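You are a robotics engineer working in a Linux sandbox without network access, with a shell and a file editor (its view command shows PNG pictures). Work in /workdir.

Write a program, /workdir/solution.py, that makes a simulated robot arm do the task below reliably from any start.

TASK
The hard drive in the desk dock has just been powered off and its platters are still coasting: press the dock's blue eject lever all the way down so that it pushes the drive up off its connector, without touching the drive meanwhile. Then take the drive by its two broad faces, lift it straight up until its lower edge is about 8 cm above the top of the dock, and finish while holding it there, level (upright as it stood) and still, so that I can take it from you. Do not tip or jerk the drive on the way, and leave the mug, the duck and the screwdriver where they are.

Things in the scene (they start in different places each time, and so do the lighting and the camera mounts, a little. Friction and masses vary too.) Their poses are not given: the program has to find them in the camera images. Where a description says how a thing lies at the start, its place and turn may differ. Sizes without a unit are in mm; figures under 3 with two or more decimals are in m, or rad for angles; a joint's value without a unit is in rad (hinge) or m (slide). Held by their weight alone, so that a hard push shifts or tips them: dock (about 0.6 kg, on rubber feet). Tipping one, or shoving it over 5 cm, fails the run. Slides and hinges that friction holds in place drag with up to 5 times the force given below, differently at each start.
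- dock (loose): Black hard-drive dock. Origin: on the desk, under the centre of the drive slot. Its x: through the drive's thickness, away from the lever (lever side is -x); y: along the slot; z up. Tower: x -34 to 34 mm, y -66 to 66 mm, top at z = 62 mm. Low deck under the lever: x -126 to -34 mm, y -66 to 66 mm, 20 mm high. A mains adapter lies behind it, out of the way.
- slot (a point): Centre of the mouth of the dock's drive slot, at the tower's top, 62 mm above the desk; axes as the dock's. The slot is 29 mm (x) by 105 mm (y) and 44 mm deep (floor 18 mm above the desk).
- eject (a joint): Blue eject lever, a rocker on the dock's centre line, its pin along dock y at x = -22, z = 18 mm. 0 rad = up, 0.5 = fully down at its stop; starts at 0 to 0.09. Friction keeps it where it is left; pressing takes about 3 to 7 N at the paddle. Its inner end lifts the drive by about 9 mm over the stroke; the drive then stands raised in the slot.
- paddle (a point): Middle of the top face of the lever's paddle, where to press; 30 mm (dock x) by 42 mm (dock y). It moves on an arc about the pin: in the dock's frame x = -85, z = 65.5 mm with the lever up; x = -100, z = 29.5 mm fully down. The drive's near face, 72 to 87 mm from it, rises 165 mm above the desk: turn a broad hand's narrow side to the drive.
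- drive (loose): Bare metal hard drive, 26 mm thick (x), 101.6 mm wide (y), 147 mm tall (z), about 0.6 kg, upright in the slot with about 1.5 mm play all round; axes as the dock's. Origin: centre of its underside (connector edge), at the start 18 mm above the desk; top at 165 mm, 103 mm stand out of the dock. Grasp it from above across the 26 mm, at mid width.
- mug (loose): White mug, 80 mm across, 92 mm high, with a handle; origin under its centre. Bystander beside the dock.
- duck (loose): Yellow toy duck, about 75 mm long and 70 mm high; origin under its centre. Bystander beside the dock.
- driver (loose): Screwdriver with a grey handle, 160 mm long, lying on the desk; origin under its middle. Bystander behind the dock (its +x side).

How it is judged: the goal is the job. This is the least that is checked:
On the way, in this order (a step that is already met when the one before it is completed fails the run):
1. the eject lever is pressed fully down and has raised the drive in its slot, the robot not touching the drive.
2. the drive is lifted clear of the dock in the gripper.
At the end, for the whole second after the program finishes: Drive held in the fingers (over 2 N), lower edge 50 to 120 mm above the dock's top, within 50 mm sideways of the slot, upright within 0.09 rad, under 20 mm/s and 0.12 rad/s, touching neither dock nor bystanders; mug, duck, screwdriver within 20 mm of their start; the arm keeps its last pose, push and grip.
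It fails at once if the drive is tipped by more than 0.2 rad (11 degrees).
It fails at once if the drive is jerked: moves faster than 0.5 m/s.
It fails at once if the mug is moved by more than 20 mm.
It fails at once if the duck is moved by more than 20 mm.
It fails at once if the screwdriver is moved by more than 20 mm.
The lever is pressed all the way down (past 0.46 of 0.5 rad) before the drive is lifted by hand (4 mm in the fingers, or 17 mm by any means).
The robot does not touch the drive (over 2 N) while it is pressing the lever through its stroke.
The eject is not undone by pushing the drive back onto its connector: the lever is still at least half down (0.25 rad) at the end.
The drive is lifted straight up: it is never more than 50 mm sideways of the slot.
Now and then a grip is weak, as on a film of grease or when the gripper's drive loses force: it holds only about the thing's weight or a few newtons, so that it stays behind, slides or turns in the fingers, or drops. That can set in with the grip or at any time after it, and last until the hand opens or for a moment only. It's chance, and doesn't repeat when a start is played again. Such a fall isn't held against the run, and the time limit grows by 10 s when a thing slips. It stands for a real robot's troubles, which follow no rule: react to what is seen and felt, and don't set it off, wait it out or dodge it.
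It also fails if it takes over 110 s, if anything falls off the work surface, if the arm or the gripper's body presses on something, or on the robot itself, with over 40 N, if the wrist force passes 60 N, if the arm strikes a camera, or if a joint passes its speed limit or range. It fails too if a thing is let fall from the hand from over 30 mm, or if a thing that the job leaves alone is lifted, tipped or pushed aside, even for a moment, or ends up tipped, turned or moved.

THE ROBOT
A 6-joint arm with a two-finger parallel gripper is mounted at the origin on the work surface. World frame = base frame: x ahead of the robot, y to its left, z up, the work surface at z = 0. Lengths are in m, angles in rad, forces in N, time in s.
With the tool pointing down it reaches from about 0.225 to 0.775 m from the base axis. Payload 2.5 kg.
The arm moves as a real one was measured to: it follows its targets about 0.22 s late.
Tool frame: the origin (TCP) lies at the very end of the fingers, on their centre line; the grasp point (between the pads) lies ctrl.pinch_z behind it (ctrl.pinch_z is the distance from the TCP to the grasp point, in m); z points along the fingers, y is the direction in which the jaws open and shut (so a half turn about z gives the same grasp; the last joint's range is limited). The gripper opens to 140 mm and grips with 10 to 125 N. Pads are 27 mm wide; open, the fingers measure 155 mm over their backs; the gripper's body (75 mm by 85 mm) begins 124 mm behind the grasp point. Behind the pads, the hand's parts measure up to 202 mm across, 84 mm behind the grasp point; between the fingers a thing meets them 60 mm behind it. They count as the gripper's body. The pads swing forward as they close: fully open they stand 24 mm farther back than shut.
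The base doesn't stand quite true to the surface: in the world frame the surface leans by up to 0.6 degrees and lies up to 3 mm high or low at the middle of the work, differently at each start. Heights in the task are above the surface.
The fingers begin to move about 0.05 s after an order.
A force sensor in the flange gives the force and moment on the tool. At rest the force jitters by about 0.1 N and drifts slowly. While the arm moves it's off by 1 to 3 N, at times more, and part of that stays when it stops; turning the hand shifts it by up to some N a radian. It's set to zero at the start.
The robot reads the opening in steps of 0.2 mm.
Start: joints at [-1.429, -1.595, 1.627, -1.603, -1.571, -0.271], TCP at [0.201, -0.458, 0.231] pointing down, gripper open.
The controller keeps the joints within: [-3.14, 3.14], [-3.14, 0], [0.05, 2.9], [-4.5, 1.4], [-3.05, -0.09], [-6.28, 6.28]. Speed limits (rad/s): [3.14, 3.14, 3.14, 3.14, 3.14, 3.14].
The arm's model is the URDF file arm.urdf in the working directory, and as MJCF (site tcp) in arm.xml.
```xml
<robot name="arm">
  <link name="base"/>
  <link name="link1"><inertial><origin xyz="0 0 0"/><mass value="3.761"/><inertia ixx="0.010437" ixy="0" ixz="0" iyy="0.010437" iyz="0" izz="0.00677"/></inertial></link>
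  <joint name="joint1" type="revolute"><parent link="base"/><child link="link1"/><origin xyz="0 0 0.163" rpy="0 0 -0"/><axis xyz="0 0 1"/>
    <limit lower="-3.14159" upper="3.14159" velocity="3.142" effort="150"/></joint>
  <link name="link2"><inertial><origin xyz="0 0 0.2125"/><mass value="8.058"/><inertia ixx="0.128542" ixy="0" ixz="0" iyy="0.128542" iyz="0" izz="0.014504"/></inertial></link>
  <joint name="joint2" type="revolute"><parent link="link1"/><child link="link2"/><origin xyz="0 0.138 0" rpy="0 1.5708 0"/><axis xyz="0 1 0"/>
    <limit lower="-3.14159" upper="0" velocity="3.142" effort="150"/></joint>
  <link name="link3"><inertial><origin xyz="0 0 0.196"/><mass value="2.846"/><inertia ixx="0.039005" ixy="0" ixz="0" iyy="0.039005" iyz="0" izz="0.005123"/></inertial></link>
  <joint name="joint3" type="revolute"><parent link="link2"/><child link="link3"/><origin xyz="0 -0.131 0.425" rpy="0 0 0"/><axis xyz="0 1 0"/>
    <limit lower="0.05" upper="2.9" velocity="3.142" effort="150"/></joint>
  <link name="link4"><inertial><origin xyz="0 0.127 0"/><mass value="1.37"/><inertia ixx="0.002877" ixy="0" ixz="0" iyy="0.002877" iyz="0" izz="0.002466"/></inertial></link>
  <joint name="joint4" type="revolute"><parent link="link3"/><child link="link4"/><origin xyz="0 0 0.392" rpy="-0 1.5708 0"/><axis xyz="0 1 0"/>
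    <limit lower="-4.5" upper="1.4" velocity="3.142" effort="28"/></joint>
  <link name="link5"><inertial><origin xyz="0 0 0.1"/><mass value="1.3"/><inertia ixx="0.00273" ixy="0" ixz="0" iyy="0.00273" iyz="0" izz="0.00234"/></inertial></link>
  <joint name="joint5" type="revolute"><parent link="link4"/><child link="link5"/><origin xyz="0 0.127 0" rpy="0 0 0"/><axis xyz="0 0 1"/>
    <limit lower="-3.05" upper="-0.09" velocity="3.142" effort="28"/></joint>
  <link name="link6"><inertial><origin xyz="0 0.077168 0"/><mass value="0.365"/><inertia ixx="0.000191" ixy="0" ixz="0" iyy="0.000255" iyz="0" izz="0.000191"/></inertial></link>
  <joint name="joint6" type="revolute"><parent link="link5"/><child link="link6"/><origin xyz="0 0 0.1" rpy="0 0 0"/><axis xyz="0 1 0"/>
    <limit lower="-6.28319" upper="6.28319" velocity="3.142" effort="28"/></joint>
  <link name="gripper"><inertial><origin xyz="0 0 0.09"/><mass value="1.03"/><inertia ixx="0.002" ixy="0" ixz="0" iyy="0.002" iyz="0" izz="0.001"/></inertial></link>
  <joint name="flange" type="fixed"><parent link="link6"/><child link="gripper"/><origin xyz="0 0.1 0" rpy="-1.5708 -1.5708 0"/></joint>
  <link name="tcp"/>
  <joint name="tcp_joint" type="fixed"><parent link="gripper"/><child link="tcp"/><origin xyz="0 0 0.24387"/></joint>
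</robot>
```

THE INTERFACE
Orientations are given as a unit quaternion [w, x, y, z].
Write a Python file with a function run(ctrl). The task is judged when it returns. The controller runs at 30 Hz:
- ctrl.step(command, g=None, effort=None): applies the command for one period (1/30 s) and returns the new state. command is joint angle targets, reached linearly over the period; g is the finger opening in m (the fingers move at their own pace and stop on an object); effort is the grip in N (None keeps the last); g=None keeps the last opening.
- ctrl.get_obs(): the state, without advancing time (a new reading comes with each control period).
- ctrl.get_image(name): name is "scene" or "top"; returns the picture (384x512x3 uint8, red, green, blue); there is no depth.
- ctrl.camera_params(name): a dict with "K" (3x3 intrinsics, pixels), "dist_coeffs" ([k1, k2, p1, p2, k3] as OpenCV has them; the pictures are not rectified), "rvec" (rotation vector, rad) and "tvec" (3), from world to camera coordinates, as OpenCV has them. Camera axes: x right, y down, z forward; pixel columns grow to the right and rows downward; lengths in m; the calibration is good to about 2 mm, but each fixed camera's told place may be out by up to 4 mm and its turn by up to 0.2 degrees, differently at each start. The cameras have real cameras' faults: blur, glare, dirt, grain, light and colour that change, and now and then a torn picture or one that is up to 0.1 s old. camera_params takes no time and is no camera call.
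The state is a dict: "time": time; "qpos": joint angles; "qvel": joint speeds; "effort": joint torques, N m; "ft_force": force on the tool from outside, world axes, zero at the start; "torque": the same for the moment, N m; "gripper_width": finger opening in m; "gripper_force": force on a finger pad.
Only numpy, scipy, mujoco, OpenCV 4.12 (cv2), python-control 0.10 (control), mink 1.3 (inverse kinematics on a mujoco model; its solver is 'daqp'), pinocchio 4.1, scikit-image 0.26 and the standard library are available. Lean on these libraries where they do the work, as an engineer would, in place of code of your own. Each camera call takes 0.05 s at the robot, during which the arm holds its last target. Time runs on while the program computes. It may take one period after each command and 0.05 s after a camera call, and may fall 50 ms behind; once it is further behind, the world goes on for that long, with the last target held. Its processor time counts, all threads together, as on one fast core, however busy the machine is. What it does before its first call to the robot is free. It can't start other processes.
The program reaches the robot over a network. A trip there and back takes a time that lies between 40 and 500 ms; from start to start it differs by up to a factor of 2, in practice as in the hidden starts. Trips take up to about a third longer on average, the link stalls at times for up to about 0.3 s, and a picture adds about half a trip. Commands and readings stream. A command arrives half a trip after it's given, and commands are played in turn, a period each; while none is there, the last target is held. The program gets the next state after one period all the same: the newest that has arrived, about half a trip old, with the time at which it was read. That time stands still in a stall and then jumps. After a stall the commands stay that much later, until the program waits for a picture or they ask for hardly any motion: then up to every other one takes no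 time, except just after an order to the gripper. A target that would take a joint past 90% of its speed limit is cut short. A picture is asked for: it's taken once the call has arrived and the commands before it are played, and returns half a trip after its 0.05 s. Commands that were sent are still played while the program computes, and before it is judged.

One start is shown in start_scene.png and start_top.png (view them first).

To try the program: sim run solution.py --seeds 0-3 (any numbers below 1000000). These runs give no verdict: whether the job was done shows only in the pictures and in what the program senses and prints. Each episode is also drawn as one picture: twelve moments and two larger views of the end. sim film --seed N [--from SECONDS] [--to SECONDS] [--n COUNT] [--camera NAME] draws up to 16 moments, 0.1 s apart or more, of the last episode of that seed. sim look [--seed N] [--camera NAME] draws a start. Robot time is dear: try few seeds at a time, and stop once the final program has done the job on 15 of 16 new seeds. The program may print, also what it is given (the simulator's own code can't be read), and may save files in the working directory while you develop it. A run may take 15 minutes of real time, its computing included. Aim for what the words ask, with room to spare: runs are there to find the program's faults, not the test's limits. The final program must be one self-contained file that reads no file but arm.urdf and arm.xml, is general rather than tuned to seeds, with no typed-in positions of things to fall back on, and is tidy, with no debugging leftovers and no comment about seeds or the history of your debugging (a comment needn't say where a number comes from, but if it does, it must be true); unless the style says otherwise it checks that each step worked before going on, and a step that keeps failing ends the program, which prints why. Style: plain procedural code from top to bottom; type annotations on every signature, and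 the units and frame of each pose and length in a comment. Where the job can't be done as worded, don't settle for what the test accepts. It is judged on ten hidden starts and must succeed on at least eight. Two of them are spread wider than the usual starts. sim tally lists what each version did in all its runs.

View /workdir/start_scene.png

View /workdir/start_top.png

```bash
cd /workdir; ls -la; cat arm.xml; sim --help; sim run --help; sim look --help; nproc
```

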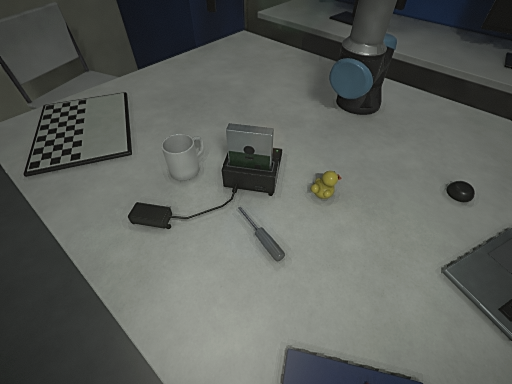

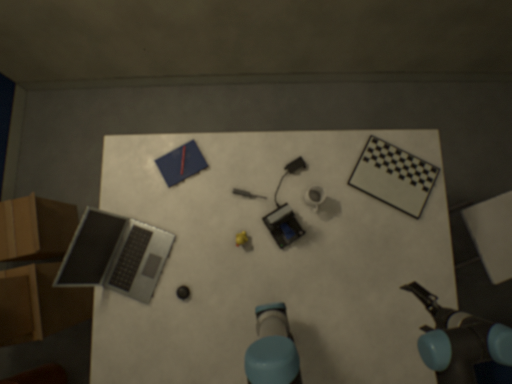

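```text
total 440
drwxr-xr-x  3 agent agent   4096 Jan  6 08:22 .
drwxr-xr-x 23 root  root    4096 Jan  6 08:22 ..
-rw-r--r--  1 agent agent   2854 Jan  1  1970 arm.urdf
-rw-r--r--  1 agent agent   1910 Jan  1  1970 arm.xml
drwxr-xr-x  2 agent agent   4096 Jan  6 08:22 pics
-rw-r--r--  1 agent agent 220859 Jan  1  1970 start_scene.png
-rw-r--r--  1 agent agent 205722 Jan  1  1970 start_top.png
<mujoco model="arm">
  <compiler angle="radian" eulerseq="XYZ"/>
  <worldbody>
    <body name="link1" pos="0 0 0.163" euler="0 0 -0">
      <joint name="joint1" axis="0 0 1" range="-3.14159 3.14159" armature="2.92"/>
      <inertial pos="0 0 0" mass="3.761" fullinertia="0.010437 0.010437 0.00677 0 0 0"/>
      <body name="link2" pos="0 0.138 0" euler="0 1.5708 0">
        <joint name="joint2" axis="0 1 0" range="-3.14159 0" armature="2.93"/>
        <inertial pos="0 0 0.2125" mass="8.058" fullinertia="0.128542 0.128542 0.014504 0 0 0"/>
        <body name="link3" pos="0 -0.131 0.425" euler="0 0 0">
          <joint name="joint3" axis="0 1 0" range="0.05 2.9" armature="2.59"/>
          <inertial pos="0 0 0.196" mass="2.846" fullinertia="0.039005 0.039005 0.005123 0 0 0"/>
          <body name="link4" pos="0 0 0.392" euler="-0 1.5708 0">
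            <joint name="joint4" axis="0 1 0" range="-4.5 1.4" armature="0.304"/>
            <inertial pos="0 0.127 0" mass="1.37" fullinertia="0.002877 0.002877 0.002466 0 0 0"/>
            <body name="link5" pos="0 0.127 0" euler="0 0 0">
              <joint name="joint5" axis="0 0 1" range="-3.05 -0.09" armature="0.299"/>
              <inertial pos="0 0 0.1" mass="1.3" fullinertia="0.00273 0.00273 0.00234 0 0 0"/>
              <body name="link6" pos="0 0 0.1" euler="0 0 0">
                <joint name="joint6" axis="0 1 0" range="-6.28319 6.28319" armature="0.292"/>
                <inertial pos="0 0.077168 0" mass="0.365" fullinertia="0.000191 0.000255 0.000191 0 0 0"/>
                <body name="gripper" pos="0 0.1 0" euler="-1.5708 -1.5708 0">
                  <inertial pos="0 0 0.090" mass="1.03" diaginertia="0.002 0.002 0.001"/>
                  <site name="tcp" pos="0 0 0.24387"/>
                </body>
              </body>
            </body>
          </body>
        </body>
      </body>
    </body>
  </worldbody>
</mujoco>usage: sim [-h] {run,look,film,tally} ...

positional arguments:
  {run,look,film,tally}

options:
  -h, --help            show this help message and exit
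usage: sim run [-h] [--seeds SEEDS] [--film] program

positional arguments:
  program

options:
  -h, --help     show this help message and exit
  --seeds SEEDS
  --film
usage: sim look [-h] [--seed SEED] [--camera CAMERA]

options:
  -h, --help       show this help message and exit
  --seed SEED
  --camera CAMERA
4
```

```bash
cd /workdir; sim film --help; sim tally; for s in 1 2; do sim look --seed $s; done; sim look --seed 3 --camera top; ls -la pics; python -c "import cv2,sys;print(cv2.__version__,sys.version)"; python -c "import matplotlib"
```

```text
usage: sim film [-h] [--seed SEED] [--from START] [--to STOP] [--n N]
                [--camera CAMERA]

options:
  -h, --help       show this help message and exit
  --seed SEED
  --from START
  --to STOP
  --n N
  --camera CAMERA
no runs yet
picture: /workdir/pics/look_1.png
picture: /workdir/pics/look_2.png
picture: /workdir/pics/look_3.png
total 668
drwxr-xr-x 2 agent agent   4096 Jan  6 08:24 .
drwxr-xr-x 3 agent agent   4096 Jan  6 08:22 ..
-rw-r--r-- 1 agent agent 228505 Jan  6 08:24 look_1.png
-rw-r--r-- 1 agent agent 231156 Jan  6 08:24 look_2.png
-rw-r--r-- 1 agent agent 208994 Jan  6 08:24 look_3.png
4.12.0 3.13.15 (main, Aug  5 2026, 12:25:43) [GCC 15.3.0]
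```

```bash
cd /workdir; mkdir -p d; for s in $(seq 1 24); do for c in scene top; do sim look --seed $s --camera $c >/dev/null; cp pics/look_$s.png d/look_${s}_$c.png; done; done
python - <<E
import cv2,numpy as np
for c in ['scene','top']:
    ims=[cv2.imread(f'd/look_{s}_{c}.png') for s in range(1,13)]
    print(ims[0].shape)
    cv2.imwrite(f'd/m_{c}.png',np.vstack([np.hstack(ims[i*4:i*4+4]) for i in range(3)]))
E
```

View /workdir/d/m_scene.png

View /workdir/d/m_top.png

```text
(384, 512, 3)
(384, 512, 3)
```

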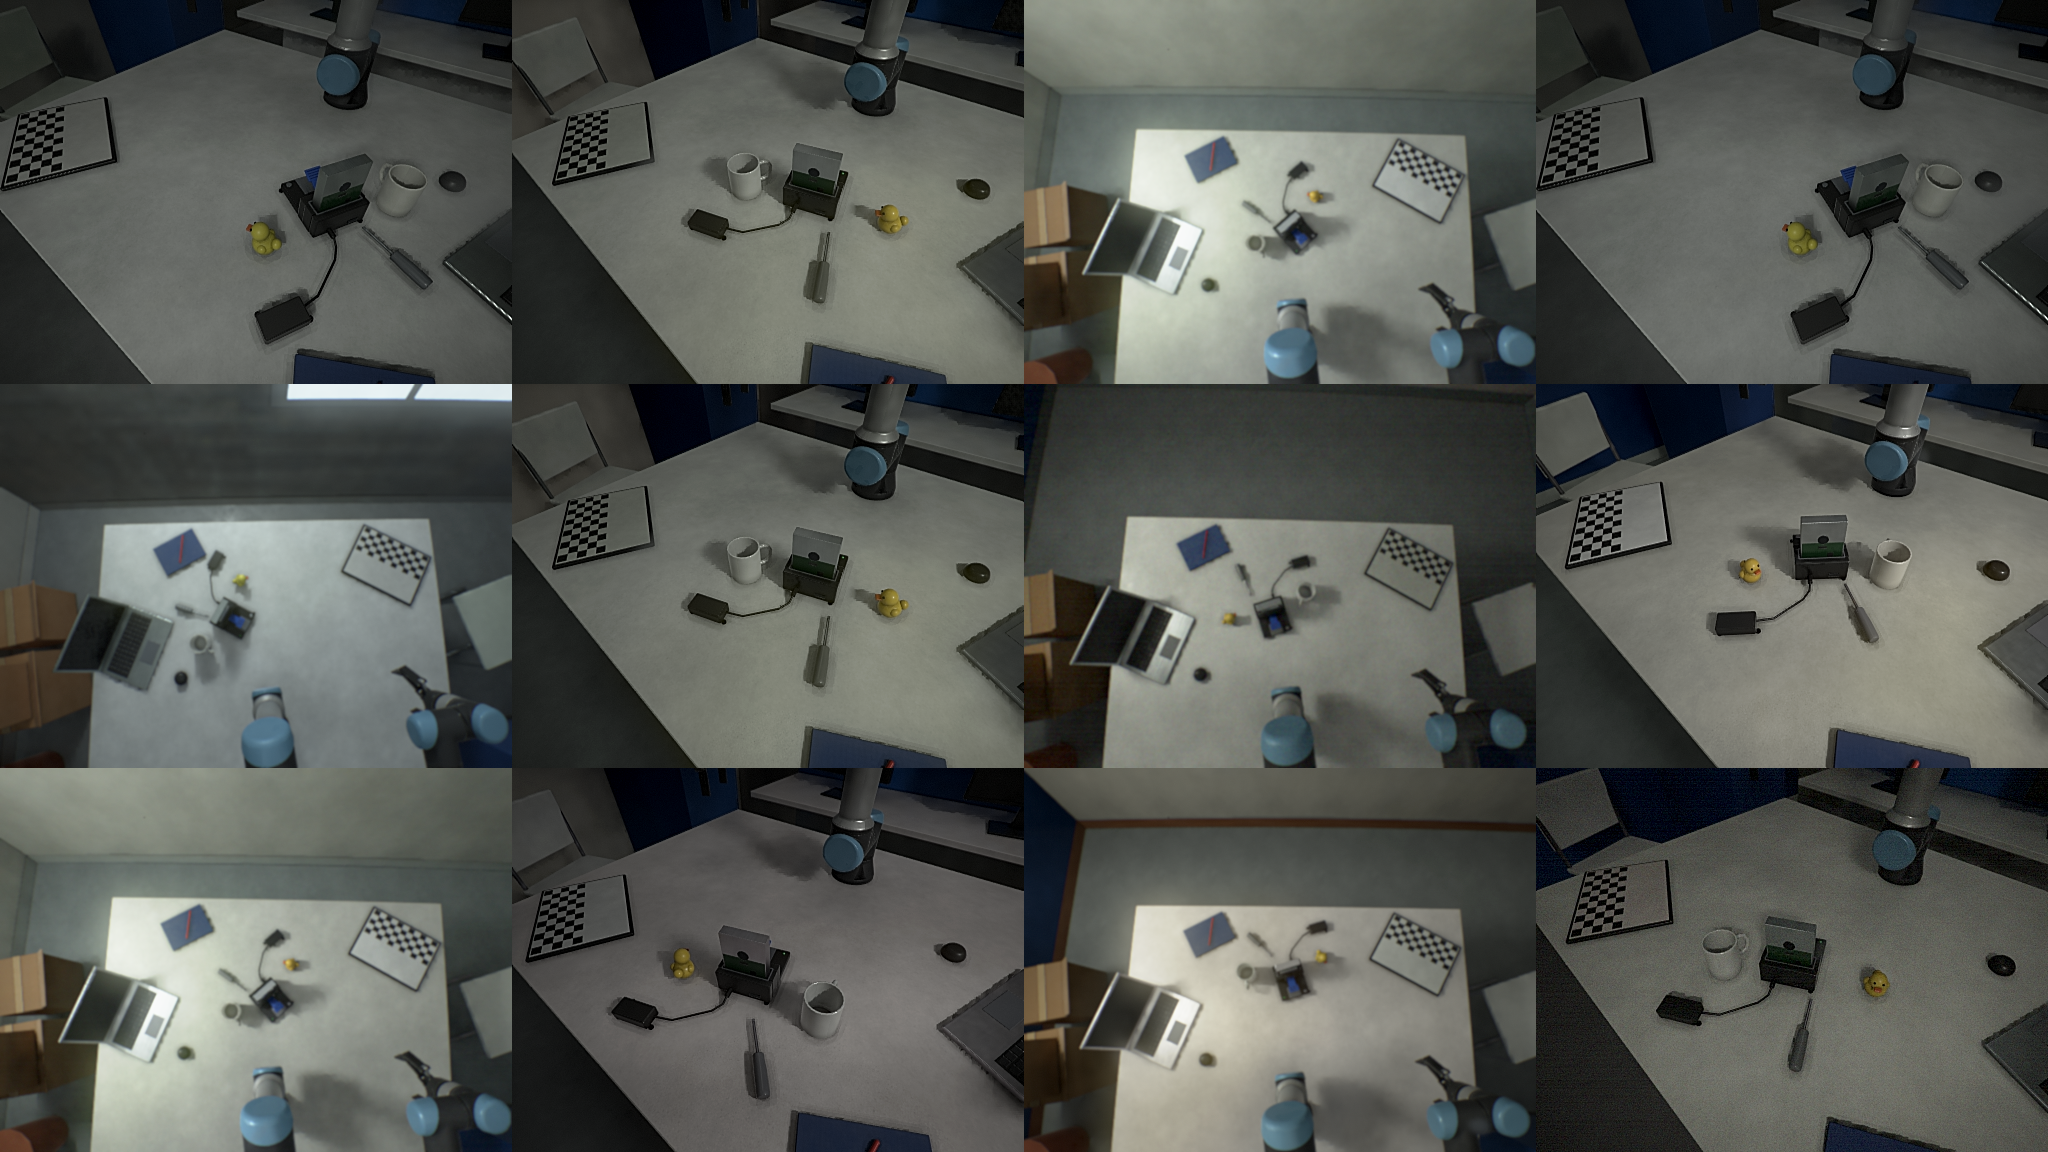

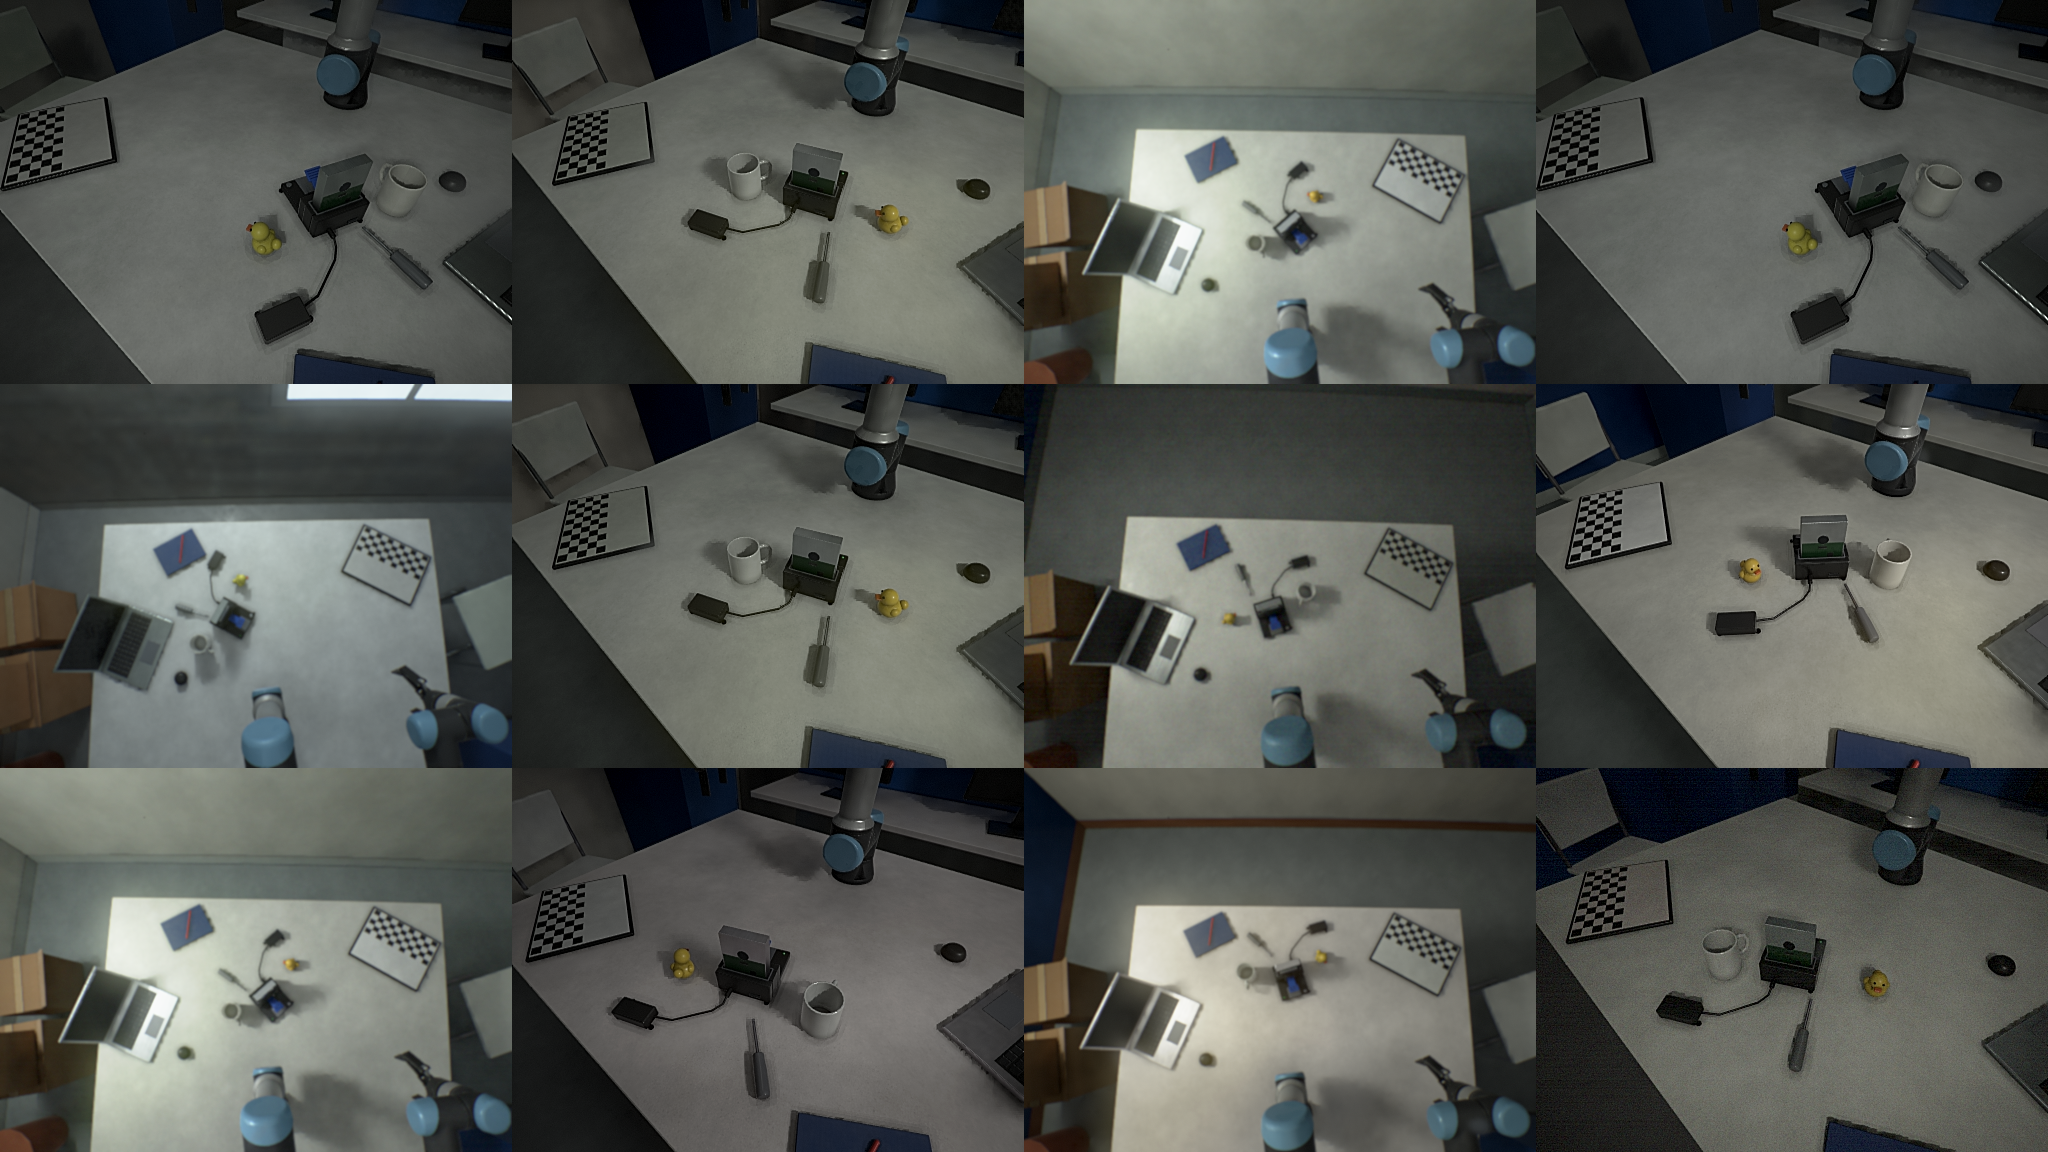

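```bash
cd /workdir; ls pics | wc -l; n=4; for s in $(seq 1 24); do for c in scene top; do cp pics/look_$n.png d/look_${s}_$c.png; n=$((n+1)); done; done
python - <<E
import cv2,numpy as np
for c,(x0,y0,w,h,k) in {'scene':(150,80,300,220,1.14),'top':(180,140,170,130,2)}.items():
    ims=[cv2.resize(cv2.imread(f'd/look_{s}_{c}.png')[y0:y0+h,x0:x0+w],None,fx=k,fy=k,interpolation=cv2.INTER_CUBIC) for s in range(1,25)]
    cv2.imwrite(f'd/m_{c}.png',np.vstack([np.hstack(ims[i*6:i*6+6]) for i in range(4)]))
E
```

View /workdir/d/m_scene.png

View /workdir/d/m_top.png

```text
51
```

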